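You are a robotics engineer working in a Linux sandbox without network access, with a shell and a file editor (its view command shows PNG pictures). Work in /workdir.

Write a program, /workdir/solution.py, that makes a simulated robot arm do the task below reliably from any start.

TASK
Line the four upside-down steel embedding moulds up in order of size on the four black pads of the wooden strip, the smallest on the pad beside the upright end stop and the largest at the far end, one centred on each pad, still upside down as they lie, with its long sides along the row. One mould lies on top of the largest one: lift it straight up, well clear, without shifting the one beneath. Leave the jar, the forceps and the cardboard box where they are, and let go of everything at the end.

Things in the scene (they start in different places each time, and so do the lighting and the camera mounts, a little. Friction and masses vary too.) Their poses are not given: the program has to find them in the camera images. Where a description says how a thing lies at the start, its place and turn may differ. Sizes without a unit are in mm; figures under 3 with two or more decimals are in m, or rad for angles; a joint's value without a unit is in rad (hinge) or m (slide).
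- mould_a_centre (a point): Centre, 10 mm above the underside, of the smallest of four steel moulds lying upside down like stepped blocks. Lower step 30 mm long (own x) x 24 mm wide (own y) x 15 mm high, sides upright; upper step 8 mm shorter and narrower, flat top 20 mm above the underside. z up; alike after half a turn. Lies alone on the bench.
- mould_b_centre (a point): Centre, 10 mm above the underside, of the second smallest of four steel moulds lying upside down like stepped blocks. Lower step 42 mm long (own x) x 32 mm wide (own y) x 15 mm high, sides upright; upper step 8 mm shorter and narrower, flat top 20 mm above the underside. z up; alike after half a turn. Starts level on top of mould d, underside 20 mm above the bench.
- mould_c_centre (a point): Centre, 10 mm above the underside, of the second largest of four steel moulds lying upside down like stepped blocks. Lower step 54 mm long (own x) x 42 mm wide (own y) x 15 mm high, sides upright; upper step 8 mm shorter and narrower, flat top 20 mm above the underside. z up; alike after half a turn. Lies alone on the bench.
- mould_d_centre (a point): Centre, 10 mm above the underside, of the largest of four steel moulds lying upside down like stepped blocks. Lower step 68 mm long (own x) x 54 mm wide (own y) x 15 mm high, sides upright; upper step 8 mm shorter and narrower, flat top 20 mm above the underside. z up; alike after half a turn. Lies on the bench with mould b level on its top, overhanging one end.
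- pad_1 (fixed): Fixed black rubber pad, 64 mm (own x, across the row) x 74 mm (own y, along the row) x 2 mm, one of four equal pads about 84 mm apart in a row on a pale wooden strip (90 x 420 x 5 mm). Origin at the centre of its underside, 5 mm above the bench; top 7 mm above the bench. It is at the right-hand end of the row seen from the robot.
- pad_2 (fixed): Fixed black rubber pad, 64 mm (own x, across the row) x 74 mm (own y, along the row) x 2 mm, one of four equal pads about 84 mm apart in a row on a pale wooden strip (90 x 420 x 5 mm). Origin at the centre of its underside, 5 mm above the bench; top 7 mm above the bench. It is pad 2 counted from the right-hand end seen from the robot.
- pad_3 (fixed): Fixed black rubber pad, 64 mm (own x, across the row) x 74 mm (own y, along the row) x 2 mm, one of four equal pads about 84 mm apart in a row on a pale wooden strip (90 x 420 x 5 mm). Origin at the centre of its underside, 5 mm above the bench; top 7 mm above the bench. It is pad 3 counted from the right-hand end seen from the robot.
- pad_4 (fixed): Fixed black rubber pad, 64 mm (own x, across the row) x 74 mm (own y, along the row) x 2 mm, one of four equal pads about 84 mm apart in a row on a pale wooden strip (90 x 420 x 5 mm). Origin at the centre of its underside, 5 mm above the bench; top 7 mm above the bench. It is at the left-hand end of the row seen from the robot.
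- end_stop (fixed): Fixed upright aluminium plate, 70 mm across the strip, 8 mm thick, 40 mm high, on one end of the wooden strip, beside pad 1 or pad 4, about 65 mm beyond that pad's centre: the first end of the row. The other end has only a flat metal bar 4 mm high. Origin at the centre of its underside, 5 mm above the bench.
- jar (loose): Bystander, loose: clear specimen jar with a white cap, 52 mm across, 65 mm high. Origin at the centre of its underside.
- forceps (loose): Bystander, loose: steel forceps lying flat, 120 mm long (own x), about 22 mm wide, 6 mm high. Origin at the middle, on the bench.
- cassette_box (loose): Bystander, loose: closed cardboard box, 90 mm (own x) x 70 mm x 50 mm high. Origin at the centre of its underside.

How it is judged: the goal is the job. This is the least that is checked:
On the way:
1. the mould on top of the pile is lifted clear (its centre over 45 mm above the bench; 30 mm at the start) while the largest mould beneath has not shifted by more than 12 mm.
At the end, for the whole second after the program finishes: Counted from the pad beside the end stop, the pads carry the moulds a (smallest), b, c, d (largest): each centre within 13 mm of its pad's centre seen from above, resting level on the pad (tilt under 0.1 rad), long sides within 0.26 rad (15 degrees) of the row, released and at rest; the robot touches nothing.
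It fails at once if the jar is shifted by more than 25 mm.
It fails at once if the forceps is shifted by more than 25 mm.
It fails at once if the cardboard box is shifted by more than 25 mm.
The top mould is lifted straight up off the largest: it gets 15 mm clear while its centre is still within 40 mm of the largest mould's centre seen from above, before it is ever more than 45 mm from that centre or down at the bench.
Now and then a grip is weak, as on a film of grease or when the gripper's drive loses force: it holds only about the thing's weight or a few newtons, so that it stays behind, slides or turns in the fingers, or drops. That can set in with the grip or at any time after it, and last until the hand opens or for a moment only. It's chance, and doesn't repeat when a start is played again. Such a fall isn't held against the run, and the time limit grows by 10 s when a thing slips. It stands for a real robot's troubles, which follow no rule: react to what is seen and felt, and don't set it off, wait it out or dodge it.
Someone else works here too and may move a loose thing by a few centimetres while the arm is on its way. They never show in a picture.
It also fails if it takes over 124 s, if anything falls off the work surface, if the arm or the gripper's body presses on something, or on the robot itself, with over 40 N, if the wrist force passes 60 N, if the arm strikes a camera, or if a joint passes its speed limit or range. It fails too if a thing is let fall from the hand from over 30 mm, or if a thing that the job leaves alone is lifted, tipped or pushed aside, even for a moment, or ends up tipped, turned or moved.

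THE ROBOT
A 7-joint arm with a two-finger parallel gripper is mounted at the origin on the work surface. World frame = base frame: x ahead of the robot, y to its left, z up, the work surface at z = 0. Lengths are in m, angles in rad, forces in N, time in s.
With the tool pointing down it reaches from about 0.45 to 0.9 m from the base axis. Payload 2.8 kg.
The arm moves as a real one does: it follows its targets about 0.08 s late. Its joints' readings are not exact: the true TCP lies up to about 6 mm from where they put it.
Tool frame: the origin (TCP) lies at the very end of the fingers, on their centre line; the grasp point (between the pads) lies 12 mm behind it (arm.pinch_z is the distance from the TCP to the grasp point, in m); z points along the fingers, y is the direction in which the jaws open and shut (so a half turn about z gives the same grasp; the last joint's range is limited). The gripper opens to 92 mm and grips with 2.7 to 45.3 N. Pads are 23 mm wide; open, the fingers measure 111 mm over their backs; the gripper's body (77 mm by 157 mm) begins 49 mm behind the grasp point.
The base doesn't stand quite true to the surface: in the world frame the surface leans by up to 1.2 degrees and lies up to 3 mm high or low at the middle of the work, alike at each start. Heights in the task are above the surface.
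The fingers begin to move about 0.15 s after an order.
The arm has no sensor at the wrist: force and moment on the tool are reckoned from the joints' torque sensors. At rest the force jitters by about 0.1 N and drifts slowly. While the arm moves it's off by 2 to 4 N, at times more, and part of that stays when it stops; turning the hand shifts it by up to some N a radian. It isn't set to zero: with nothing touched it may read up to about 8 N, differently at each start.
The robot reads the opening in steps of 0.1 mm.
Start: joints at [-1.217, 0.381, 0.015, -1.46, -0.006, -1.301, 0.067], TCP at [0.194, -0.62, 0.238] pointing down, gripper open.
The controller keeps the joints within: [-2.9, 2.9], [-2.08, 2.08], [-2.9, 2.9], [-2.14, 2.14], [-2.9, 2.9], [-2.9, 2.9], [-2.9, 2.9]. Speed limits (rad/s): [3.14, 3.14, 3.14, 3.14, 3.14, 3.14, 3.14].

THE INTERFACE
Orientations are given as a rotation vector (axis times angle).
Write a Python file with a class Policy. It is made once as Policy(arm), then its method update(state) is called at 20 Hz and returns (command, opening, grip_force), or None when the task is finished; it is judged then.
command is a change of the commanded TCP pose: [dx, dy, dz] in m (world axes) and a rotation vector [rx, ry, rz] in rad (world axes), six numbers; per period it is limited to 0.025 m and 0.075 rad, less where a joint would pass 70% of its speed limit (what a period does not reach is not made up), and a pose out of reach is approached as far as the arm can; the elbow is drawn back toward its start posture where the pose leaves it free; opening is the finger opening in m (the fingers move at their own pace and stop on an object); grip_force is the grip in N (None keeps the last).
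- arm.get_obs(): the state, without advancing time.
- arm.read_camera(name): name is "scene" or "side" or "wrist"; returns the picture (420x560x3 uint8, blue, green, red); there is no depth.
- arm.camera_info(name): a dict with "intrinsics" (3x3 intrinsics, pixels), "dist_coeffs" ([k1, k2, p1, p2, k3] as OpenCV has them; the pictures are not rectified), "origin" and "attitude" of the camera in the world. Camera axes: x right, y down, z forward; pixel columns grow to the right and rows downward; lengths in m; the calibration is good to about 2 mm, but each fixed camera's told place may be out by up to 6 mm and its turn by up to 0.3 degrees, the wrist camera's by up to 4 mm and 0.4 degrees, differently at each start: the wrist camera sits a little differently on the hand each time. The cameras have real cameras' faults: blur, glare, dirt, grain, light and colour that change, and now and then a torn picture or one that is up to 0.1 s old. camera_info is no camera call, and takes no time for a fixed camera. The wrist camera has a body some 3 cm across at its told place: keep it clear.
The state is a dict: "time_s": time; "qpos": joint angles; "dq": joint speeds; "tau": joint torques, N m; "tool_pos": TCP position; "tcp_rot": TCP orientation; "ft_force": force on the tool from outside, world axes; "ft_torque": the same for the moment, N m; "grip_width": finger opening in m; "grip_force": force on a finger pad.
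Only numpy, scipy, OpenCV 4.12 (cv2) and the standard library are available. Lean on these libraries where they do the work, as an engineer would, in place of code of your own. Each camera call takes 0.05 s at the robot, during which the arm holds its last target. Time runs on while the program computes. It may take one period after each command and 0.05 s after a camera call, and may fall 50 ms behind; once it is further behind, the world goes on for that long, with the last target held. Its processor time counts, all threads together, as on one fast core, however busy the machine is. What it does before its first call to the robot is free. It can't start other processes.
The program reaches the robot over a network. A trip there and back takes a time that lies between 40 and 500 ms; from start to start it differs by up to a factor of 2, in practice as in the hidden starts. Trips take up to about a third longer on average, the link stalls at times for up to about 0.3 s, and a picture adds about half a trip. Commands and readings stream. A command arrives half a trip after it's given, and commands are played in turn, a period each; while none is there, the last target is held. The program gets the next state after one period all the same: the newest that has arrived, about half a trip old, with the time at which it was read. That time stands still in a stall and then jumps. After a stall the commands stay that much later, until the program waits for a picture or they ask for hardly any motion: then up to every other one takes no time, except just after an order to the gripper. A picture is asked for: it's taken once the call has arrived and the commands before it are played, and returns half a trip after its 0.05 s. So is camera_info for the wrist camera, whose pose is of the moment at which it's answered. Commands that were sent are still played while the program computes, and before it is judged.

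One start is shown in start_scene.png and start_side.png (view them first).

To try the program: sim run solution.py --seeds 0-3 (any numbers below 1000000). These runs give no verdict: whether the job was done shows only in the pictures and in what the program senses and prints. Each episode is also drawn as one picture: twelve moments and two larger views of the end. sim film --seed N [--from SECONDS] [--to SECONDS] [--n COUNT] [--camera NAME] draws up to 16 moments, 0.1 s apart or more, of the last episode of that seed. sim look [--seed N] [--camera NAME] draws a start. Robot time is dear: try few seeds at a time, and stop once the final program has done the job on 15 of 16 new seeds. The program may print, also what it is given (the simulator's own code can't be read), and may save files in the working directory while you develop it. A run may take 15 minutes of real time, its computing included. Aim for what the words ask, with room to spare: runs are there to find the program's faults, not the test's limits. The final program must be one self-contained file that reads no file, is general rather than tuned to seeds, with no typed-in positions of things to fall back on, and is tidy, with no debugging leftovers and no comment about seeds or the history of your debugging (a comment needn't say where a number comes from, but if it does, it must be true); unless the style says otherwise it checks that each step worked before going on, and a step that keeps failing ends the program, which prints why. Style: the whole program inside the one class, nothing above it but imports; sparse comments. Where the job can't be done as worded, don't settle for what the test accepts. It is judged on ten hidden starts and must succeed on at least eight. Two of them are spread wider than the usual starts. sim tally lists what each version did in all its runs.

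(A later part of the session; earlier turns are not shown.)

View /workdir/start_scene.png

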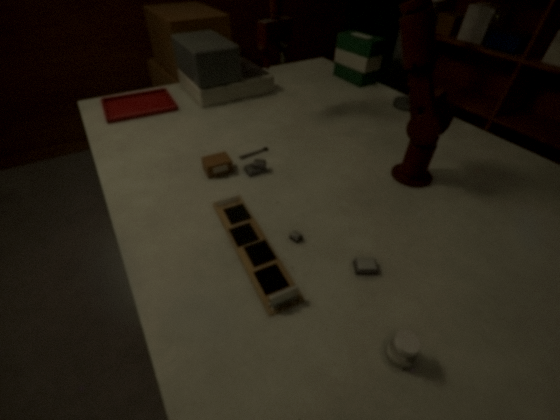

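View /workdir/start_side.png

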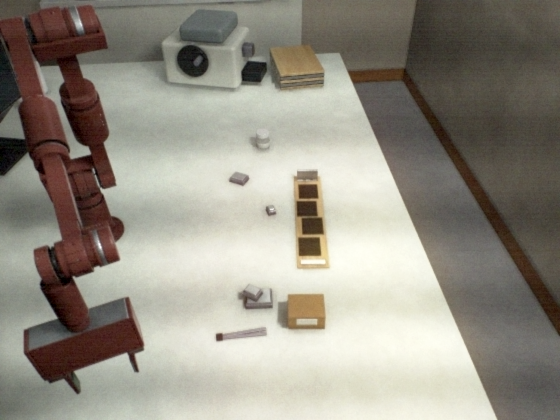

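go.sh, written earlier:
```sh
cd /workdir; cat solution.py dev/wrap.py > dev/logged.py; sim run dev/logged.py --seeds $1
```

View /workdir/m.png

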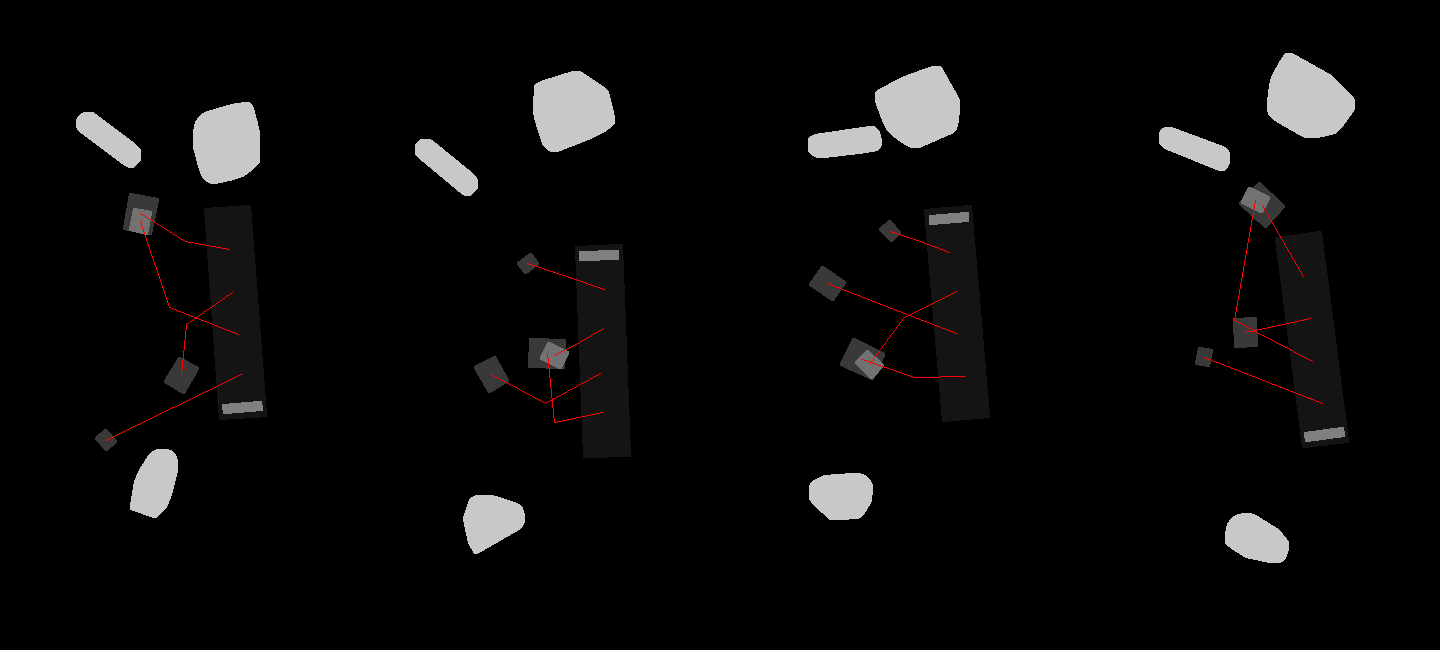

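```bash
cd /workdir; bash dev/go.sh 0-1 | sed 's/array//g'
```

```text
seed 0: ran (72.3 s, 2.77 s of it while the program computed)
  peaks (forces smoothed over 0.04 s; joint_speed as a share of its limit): {'wrist_N': 20.33, 'joint_speed': 0.54}
  printed:
      0.0 trip 0.0333
     13.1 stop [0.45, 0.08] found {'a': [457, -123, 0, -34], 'c': [574, 166, 0, -93], 'd': [454, 105, 0, 20], 'b': [472, 110, 20, 47]}
     27.9 c  c:0.77(1) c:0.85(1) touch[0.3] w=41.7 tw=0 lv=5.5 carry=[25. 25. 25.] touch[None] c:0.85(1)
     40.8 a  a:0.78(1) a:0.66(0) touch[-0.9] w=23.8 tw=0 lv=5.5 carry=[25. 25. 25.] touch[12.5] a:0.81(3)
     54.6 b  d:0.57(2) b:0.70(1) d:0.54(0) b:0.74(1) touch[None] w=31.7 tw=0 lv=6.0 carry=[55. 55. 25.] touch[12.2] b:0.90(2)
     66.4 d  d:0.71(1) d:0.70(1) touch[0.7] w=53.7 tw=0 lv=5.5 carry=[25. 25. 25.] touch[11.4] d:0.88(2)
     70.6 row  a:0.74(0) b:0.86(1) c:0.82(2) d:0.65(3)
    Done: all four moulds are on their pads.
     70.6 errors {'a': ([-1.5, -2.7]), 'c': ([-1. , -2.4]), 'd': ([-1.4,  0.7]), 'b': ([-0.7, -1.6])} [0.8, -0.1, 0.5, -0.6] plane [ 4.  -2.2  7.5]
seed 1: ran (69.08 s, 2.88 s of it while the program computed)
  peaks (forces smoothed over 0.04 s; joint_speed as a share of its limit): {'wrist_N': 26.14, 'joint_speed': 0.53}
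  printed:
      0.0 trip 0.0333
     13.3 stop [0.57, 0.02] found {'a': [432, 12, 0, 84], 'c': [378, 279, 0, -11], 'd': [568, -262, 0, 2], 'b': [585, -263, 20, 3]}
     25.7 c  c:0.56(1) c:0.51(1) touch[3.4] w=41.9 tw=0 lv=4.6 carry=[25. 25. 25.] touch[10.1] c:0.91(1)
     36.4 a  a:0.89(1) a:0.68(1) touch[-0.6] w=23.8 tw=0 lv=5.5 carry=[25. 25. 25.] touch[12.3] a:0.86(3)
     49.0 b  d:0.43(5) b:0.70(3) d:0.55(3) b:0.60(1) touch[None] w=31.7 tw=0 lv=6.5 carry=[55. 55. 25.] touch[8.8] b:0.89(2)
     63.4 d  d:0.88(1) d:0.76(1) touch[None] w=53.7 tw=0 lv=6.7 carry=[45. 45. 45.] touch[13.5] d:0.90(3)
     67.4 row  a:0.88(1) b:0.92(1) c:0.93(1) d:0.80(1)
    Done: all four moulds are on their pads.
     67.4 errors {'a': ([-0.8, -4. ]), 'c': ([-0.2, -1.5]), 'd': ([-0.3, -4.2]), 'b': ([-1.2, -2.7])} [-0.1, -0.2, -0.1, -0.1] plane [ 6.8 -8.6  9.1]
seed 0 drawn, picture: /workdir/pics/film_11_0.png
seed 1 drawn, picture: /workdir/pics/film_11_1.png
2 run
```

View /workdir/pics/film_11_1.png

```bash
cd /workdir; cat > dev/plot.py <<'E'
import pickle,sys,glob,numpy as np
f=sorted(glob.glob('data/r*'))[int(sys.argv[1])];D=pickle.load(open(f,'rb'));print(D['ev'][1])
a,b=map(float,sys.argv[2:4]);k=int(sys.argv[4]) if len(sys.argv)>4 else 1
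for st,p,o in D['log'][::k]:
    if a<=st['time_s']<=b: print('%.2f xy %.0f %.0f z %.1f cmd %.1f F %5.1f %5.1f %5.1f w %.1f/%.0f g %.1f'%(st['time_s'],*(st['tool_pos']*1e3),p[2]*1e3,*st['ft_force'],st['grip_width']*1e3,o*1e3,st['grip_force']))
E
for i in -1 -2; do python3 dev/plot.py $i 0 0; done;  python3 dev/plot.py -1 18 27 2
```

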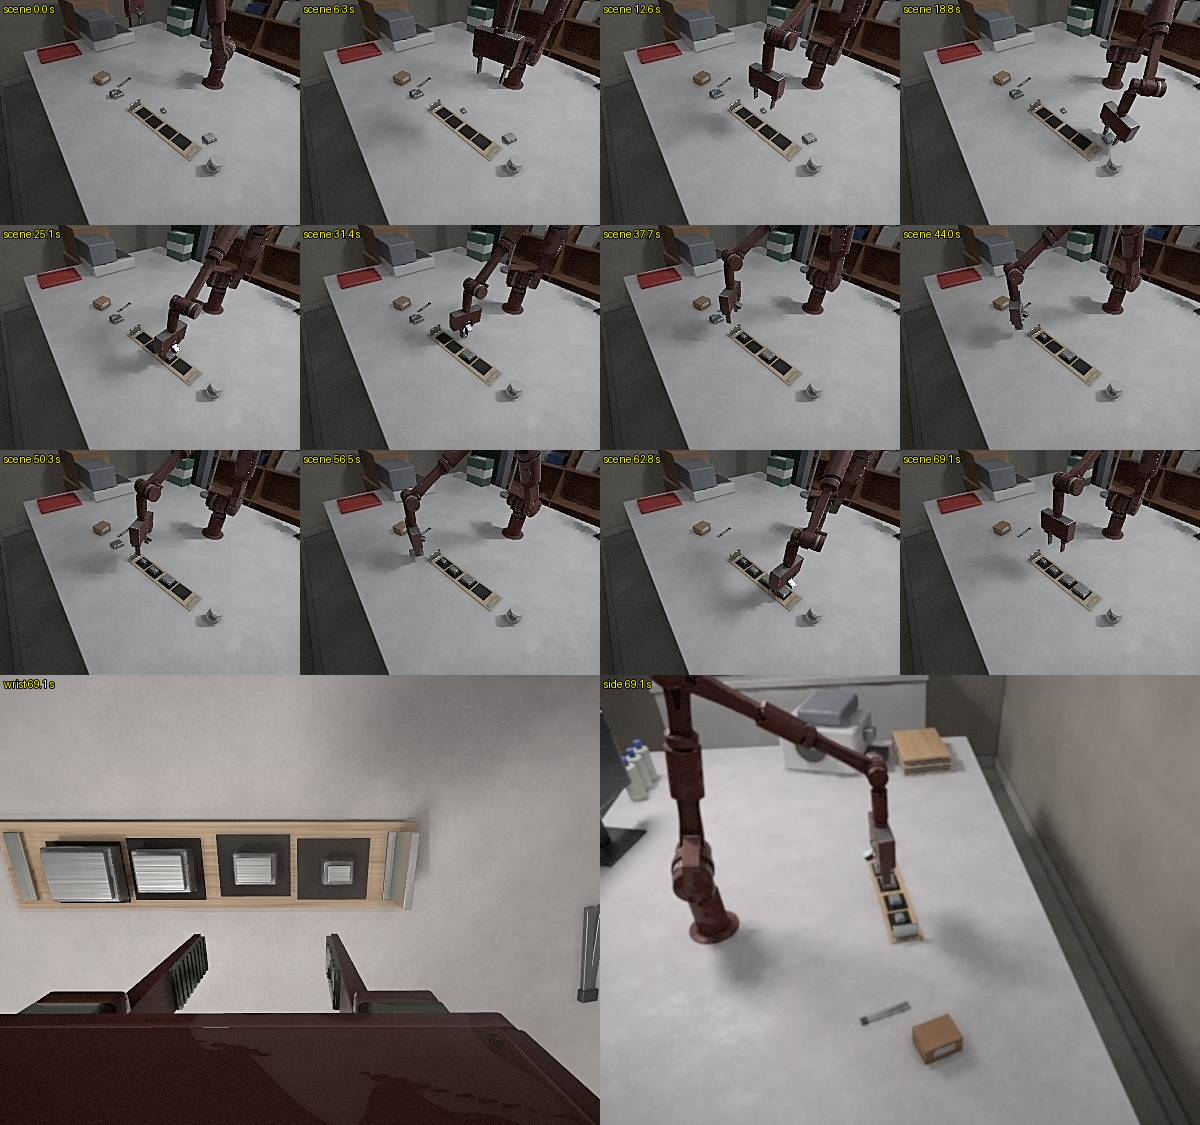

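```text
 13.3 stop [0.57, 0.02] found {'a': [432, 12, 0, 84], 'c': [378, 279, 0, -11], 'd': [568, -262, 0, 2], 'b': [585, -263, 20, 3]}
 13.1 stop [0.45, 0.08] found {'a': [457, -123, 0, -34], 'c': [574, 166, 0, -93], 'd': [454, 105, 0, 20], 'b': [472, 110, 20, 47]}
 13.3 stop [0.57, 0.02] found {'a': [432, 12, 0, 84], 'c': [378, 279, 0, -11], 'd': [568, -262, 0, 2], 'b': [585, -263, 20, 3]}
18.07 xy 377 280 z 34.3 cmd 28.0 F   1.1   2.7   0.5 w 60.1/60 g 0.0
18.18 xy 377 281 z 30.4 cmd 26.5 F   2.2   1.4  -0.4 w 60.1/60 g 0.0
18.27 xy 378 282 z 27.8 cmd 22.9 F   2.3   2.0  -0.4 w 60.1/60 g 0.0
18.38 xy 378 282 z 25.9 cmd 18.3 F   1.2   2.3   0.2 w 60.1/60 g 0.0
18.48 xy 379 282 z 22.5 cmd 14.1 F   1.3   1.8  -0.6 w 60.1/60 g 0.0
18.57 xy 380 283 z 18.4 cmd 11.4 F   2.4   2.2  -1.8 w 60.1/60 g 0.0
18.67 xy 380 283 z 14.7 cmd 11.0 F   3.4   1.7  -0.3 w 60.1/60 g 0.0
18.77 xy 379 283 z 12.0 cmd 11.0 F   2.3   2.0  -2.0 w 60.1/60 g 0.0
18.88 xy 379 282 z 11.6 cmd 10.9 F   2.3   1.6  -0.9 w 60.1/60 g 0.0
18.98 xy 379 282 z 11.6 cmd 9.5 F   2.5   1.0  -0.4 w 60.1/60 g 0.0
19.07 xy 379 282 z 10.7 cmd 8.1 F   2.2   0.8  -0.9 w 60.1/60 g 0.0
19.17 xy 379 282 z 9.3 cmd 6.7 F   1.5   1.4   0.3 w 60.1/60 g 0.0
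19.27 xy 379 282 z 7.7 cmd 5.3 F   3.0   1.6  -1.0 w 60.1/60 g 0.0
19.38 xy 379 282 z 6.3 cmd 3.9 F   3.3   2.3  -1.0 w 60.1/60 g 0.0
19.48 xy 379 282 z 6.0 cmd 3.9 F   1.0   1.1  12.4 w 59.9/60 g 6.8
19.57 xy 379 282 z 6.0 cmd 5.7 F   0.1   0.6  14.7 w 59.9/60 g 7.8
19.68 xy 379 282 z 6.0 cmd 9.1 F   0.2   1.0  12.7 w 59.9/60 g 6.7
19.77 xy 379 282 z 6.1 cmd 11.0 F   1.4   1.1   1.9 w 60.1/60 g 1.6
19.88 xy 377 281 z 7.3 cmd 11.0 F   2.4   1.2  -1.9 w 60.1/0 g 0.0
19.98 xy 377 280 z 8.5 cmd 11.0 F   2.0   1.8  -0.6 w 60.1/0 g 0.0
20.07 xy 377 281 z 9.1 cmd 11.0 F   1.0   1.8  -1.5 w 58.1/0 g 0.0
20.18 xy 378 282 z 9.7 cmd 11.0 F   1.9   2.6  -1.5 w 41.9/0 g 25.0
20.27 xy 378 282 z 10.0 cmd 12.0 F   1.5   1.9  -1.6 w 41.9/0 g 25.0
20.38 xy 378 282 z 10.3 cmd 18.8 F   1.6   2.5  -2.4 w 41.9/0 g 25.0
20.48 xy 378 282 z 12.5 cmd 28.0 F   2.5   1.3  -2.3 w 41.9/0 g 25.0
20.57 xy 378 282 z 19.0 cmd 34.7 F   2.5   1.5  -1.8 w 41.9/0 g 25.0
20.67 xy 378 282 z 28.3 cmd 35.8 F   2.6   1.6  -1.0 w 41.9/0 g 25.0
20.77 xy 379 282 z 34.9 cmd 35.8 F   1.1   1.3  -0.8 w 41.9/0 g 25.0
20.87 xy 379 282 z 36.0 cmd 35.8 F   2.0   1.5  -2.8 w 41.9/0 g 25.0
20.98 xy 379 282 z 36.0 cmd 36.0 F   2.2   1.7  -2.3 w 41.9/0 g 25.0
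21.07 xy 379 282 z 36.1 cmd 35.8 F   2.0   1.2  -1.5 w 41.9/0 g 25.0
21.18 xy 382 276 z 36.5 cmd 35.7 F   3.6   2.6  -1.5 w 41.9/0 g 25.0
21.27 xy 387 263 z 36.3 cmd 35.5 F   1.8   2.8  -1.8 w 41.9/0 g 25.0
21.38 xy 393 245 z 36.1 cmd 35.3 F   2.1   1.1  -1.4 w 41.9/0 g 25.0
21.48 xy 399 227 z 36.2 cmd 35.3 F   1.4   0.6  -1.0 w 41.9/0 g 25.0
21.57 xy 404 213 z 36.7 cmd 35.2 F   1.9  -0.3  -1.1 w 41.9/0 g 25.0
21.67 xy 404 208 z 36.7 cmd 35.2 F   0.3  -0.0  -0.9 w 41.9/0 g 25.0
21.77 xy 406 207 z 35.2 cmd 35.0 F   2.0   1.2  -1.3 w 41.9/0 g 25.0
21.88 xy 415 200 z 34.7 cmd 34.9 F   1.8  -0.2  -1.2 w 41.9/0 g 25.0
21.98 xy 428 191 z 34.5 cmd 34.7 F   0.6  -1.0  -3.2 w 41.9/0 g 25.0
22.07 xy 443 180 z 34.4 cmd 34.6 F   1.4  -0.5  -1.6 w 41.9/0 g 25.0
22.18 xy 460 168 z 34.2 cmd 34.5 F   0.1  -0.8  -1.7 w 41.9/0 g 25.0
22.27 xy 475 158 z 34.0 cmd 34.4 F   0.4  -1.4  -2.0 w 41.9/0 g 25.0
22.38 xy 491 148 z 33.9 cmd 34.3 F   0.4  -2.2  -1.0 w 41.9/0 g 25.0
22.48 xy 502 139 z 33.7 cmd 34.3 F   1.2  -1.2  -1.4 w 41.9/0 g 25.0
22.57 xy 507 135 z 33.7 cmd 34.3 F  -0.5  -0.5  -1.0 w 41.9/0 g 25.0
22.68 xy 508 133 z 33.7 cmd 34.3 F  -0.7  -1.4  -1.2 w 41.9/0 g 25.0
22.77 xy 507 134 z 33.2 cmd 33.5 F   0.7  -2.1  -0.5 w 41.9/0 g 25.0
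22.88 xy 507 137 z 32.9 cmd 31.3 F   0.1  -1.1  -0.2 w 41.9/0 g 25.0
22.98 xy 506 138 z 32.7 cmd 26.7 F  -0.5  -1.6  -0.8 w 41.9/0 g 25.0
23.07 xy 508 138 z 32.0 cmd 22.9 F  -0.9  -0.8   0.0 w 41.9/0 g 25.0
23.17 xy 510 139 z 28.8 cmd 22.3 F   0.2  -2.1  -1.5 w 41.9/0 g 25.0
23.27 xy 509 138 z 24.6 cmd 22.3 F  -0.4  -2.0  -0.5 w 41.9/0 g 25.0
23.37 xy 507 137 z 23.5 cmd 22.3 F  -0.8  -2.7  -1.0 w 41.9/0 g 25.0
23.48 xy 507 137 z 22.8 cmd 21.8 F  -0.1  -1.5  -0.7 w 41.9/0 g 25.0
23.57 xy 507 137 z 22.1 cmd 20.4 F  -0.1  -1.0  -1.0 w 41.9/0 g 25.0
23.67 xy 508 137 z 21.3 cmd 19.0 F   0.1  -1.9  -1.3 w 41.9/0 g 25.0
23.77 xy 508 137 z 20.2 cmd 17.6 F  -0.3  -2.4  -1.4 w 41.9/0 g 25.0
23.88 xy 508 137 z 18.6 cmd 16.2 F  -0.3  -2.5  -1.2 w 41.9/0 g 25.0
23.98 xy 508 137 z 17.0 cmd 14.8 F   0.0  -1.4  -1.4 w 41.9/0 g 25.0
24.07 xy 508 137 z 15.7 cmd 13.4 F  -0.9  -2.9  -1.9 w 41.9/0 g 25.0
24.17 xy 508 137 z 14.6 cmd 12.7 F  -2.7  -1.9   5.3 w 41.9/0 g 25.0
24.27 xy 508 137 z 14.4 cmd 13.7 F  -5.9  -2.1  14.9 w 41.9/0 g 25.0
24.37 xy 508 137 z 14.3 cmd 14.8 F  -8.4  -1.9  20.6 w 41.9/60 g 25.0
24.47 xy 508 137 z 14.5 cmd 14.8 F  -6.0  -2.3  10.7 w 41.9/60 g 25.0
24.57 xy 508 137 z 14.5 cmd 14.8 F  -5.0  -2.0  10.4 w 41.9/60 g 25.0
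24.67 xy 509 137 z 13.8 cmd 14.8 F  -0.2  -1.5   0.3 w 52.0/60 g 0.0
24.77 xy 508 137 z 13.1 cmd 14.8 F  -0.5  -2.0  -0.4 w 59.2/60 g 0.0
24.88 xy 507 137 z 13.0 cmd 14.8 F   0.1  -3.1   0.0 w 59.9/60 g 0.0
24.98 xy 507 137 z 13.3 cmd 20.4 F   0.2  -2.5  -1.0 w 59.9/60 g 0.0
25.07 xy 507 137 z 14.2 cmd 34.1 F   0.8  -2.0  -1.2 w 60.1/60 g 0.0
25.18 xy 507 136 z 20.4 cmd 51.2 F   0.7  -2.5   0.1 w 60.1/60 g 0.0
25.27 xy 505 136 z 34.6 cmd 67.2 F   0.5  -2.2  -1.0 w 60.1/60 g 0.0
25.37 xy 506 137 z 50.6 cmd 77.4 F  -0.5  -2.7  -2.6 w 60.1/60 g 0.0
25.48 xy 507 137 z 67.7 cmd 78.9 F  -0.9  -1.2  -0.9 w 60.1/60 g 0.0
25.57 xy 507 137 z 77.0 cmd 78.9 F   0.1  -1.4   0.7 w 60.1/60 g 0.0
25.68 xy 507 136 z 78.5 cmd 78.9 F   0.4  -2.0  -1.1 w 60.1/60 g 0.0
25.93 xy 507 137 z 78.3 cmd 83.4 F   0.2  -1.3  -1.1 w 60.1/92 g 0.0
26.02 xy 507 137 z 78.7 cmd 93.8 F   0.5  -2.7  -1.9 w 60.1/92 g 0.0
26.12 xy 507 137 z 83.5 cmd 102.5 F  -1.6  -2.6  -2.6 w 61.9/92 g 0.0
26.23 xy 507 137 z 95.0 cmd 103.9 F   0.4  -1.9  -1.2 w 83.3/92 g 0.0
26.32 xy 508 137 z 103.1 cmd 103.9 F   0.7  -1.3  -0.5 w 90.5/92 g 0.0
26.43 xy 509 135 z 105.2 cmd 103.8 F   3.2  -1.5  -1.6 w 91.5/92 g 0.0
26.52 xy 501 126 z 104.8 cmd 103.8 F   0.9  -1.7  -0.0 w 91.5/92 g 0.0
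26.62 xy 489 107 z 104.4 cmd 103.8 F  -0.7  -1.7  -0.8 w 91.5/92 g 0.0
26.73 xy 476 86 z 104.5 cmd 103.7 F   0.0  -3.2  -1.4 w 91.5/92 g 0.0
26.82 xy 463 64 z 104.6 cmd 103.7 F  -0.9  -1.4  -0.9 w 91.5/92 g 0.0
26.93 xy 450 45 z 104.5 cmd 103.7 F  -1.0  -3.5  -0.4 w 91.5/92 g 0.0
```

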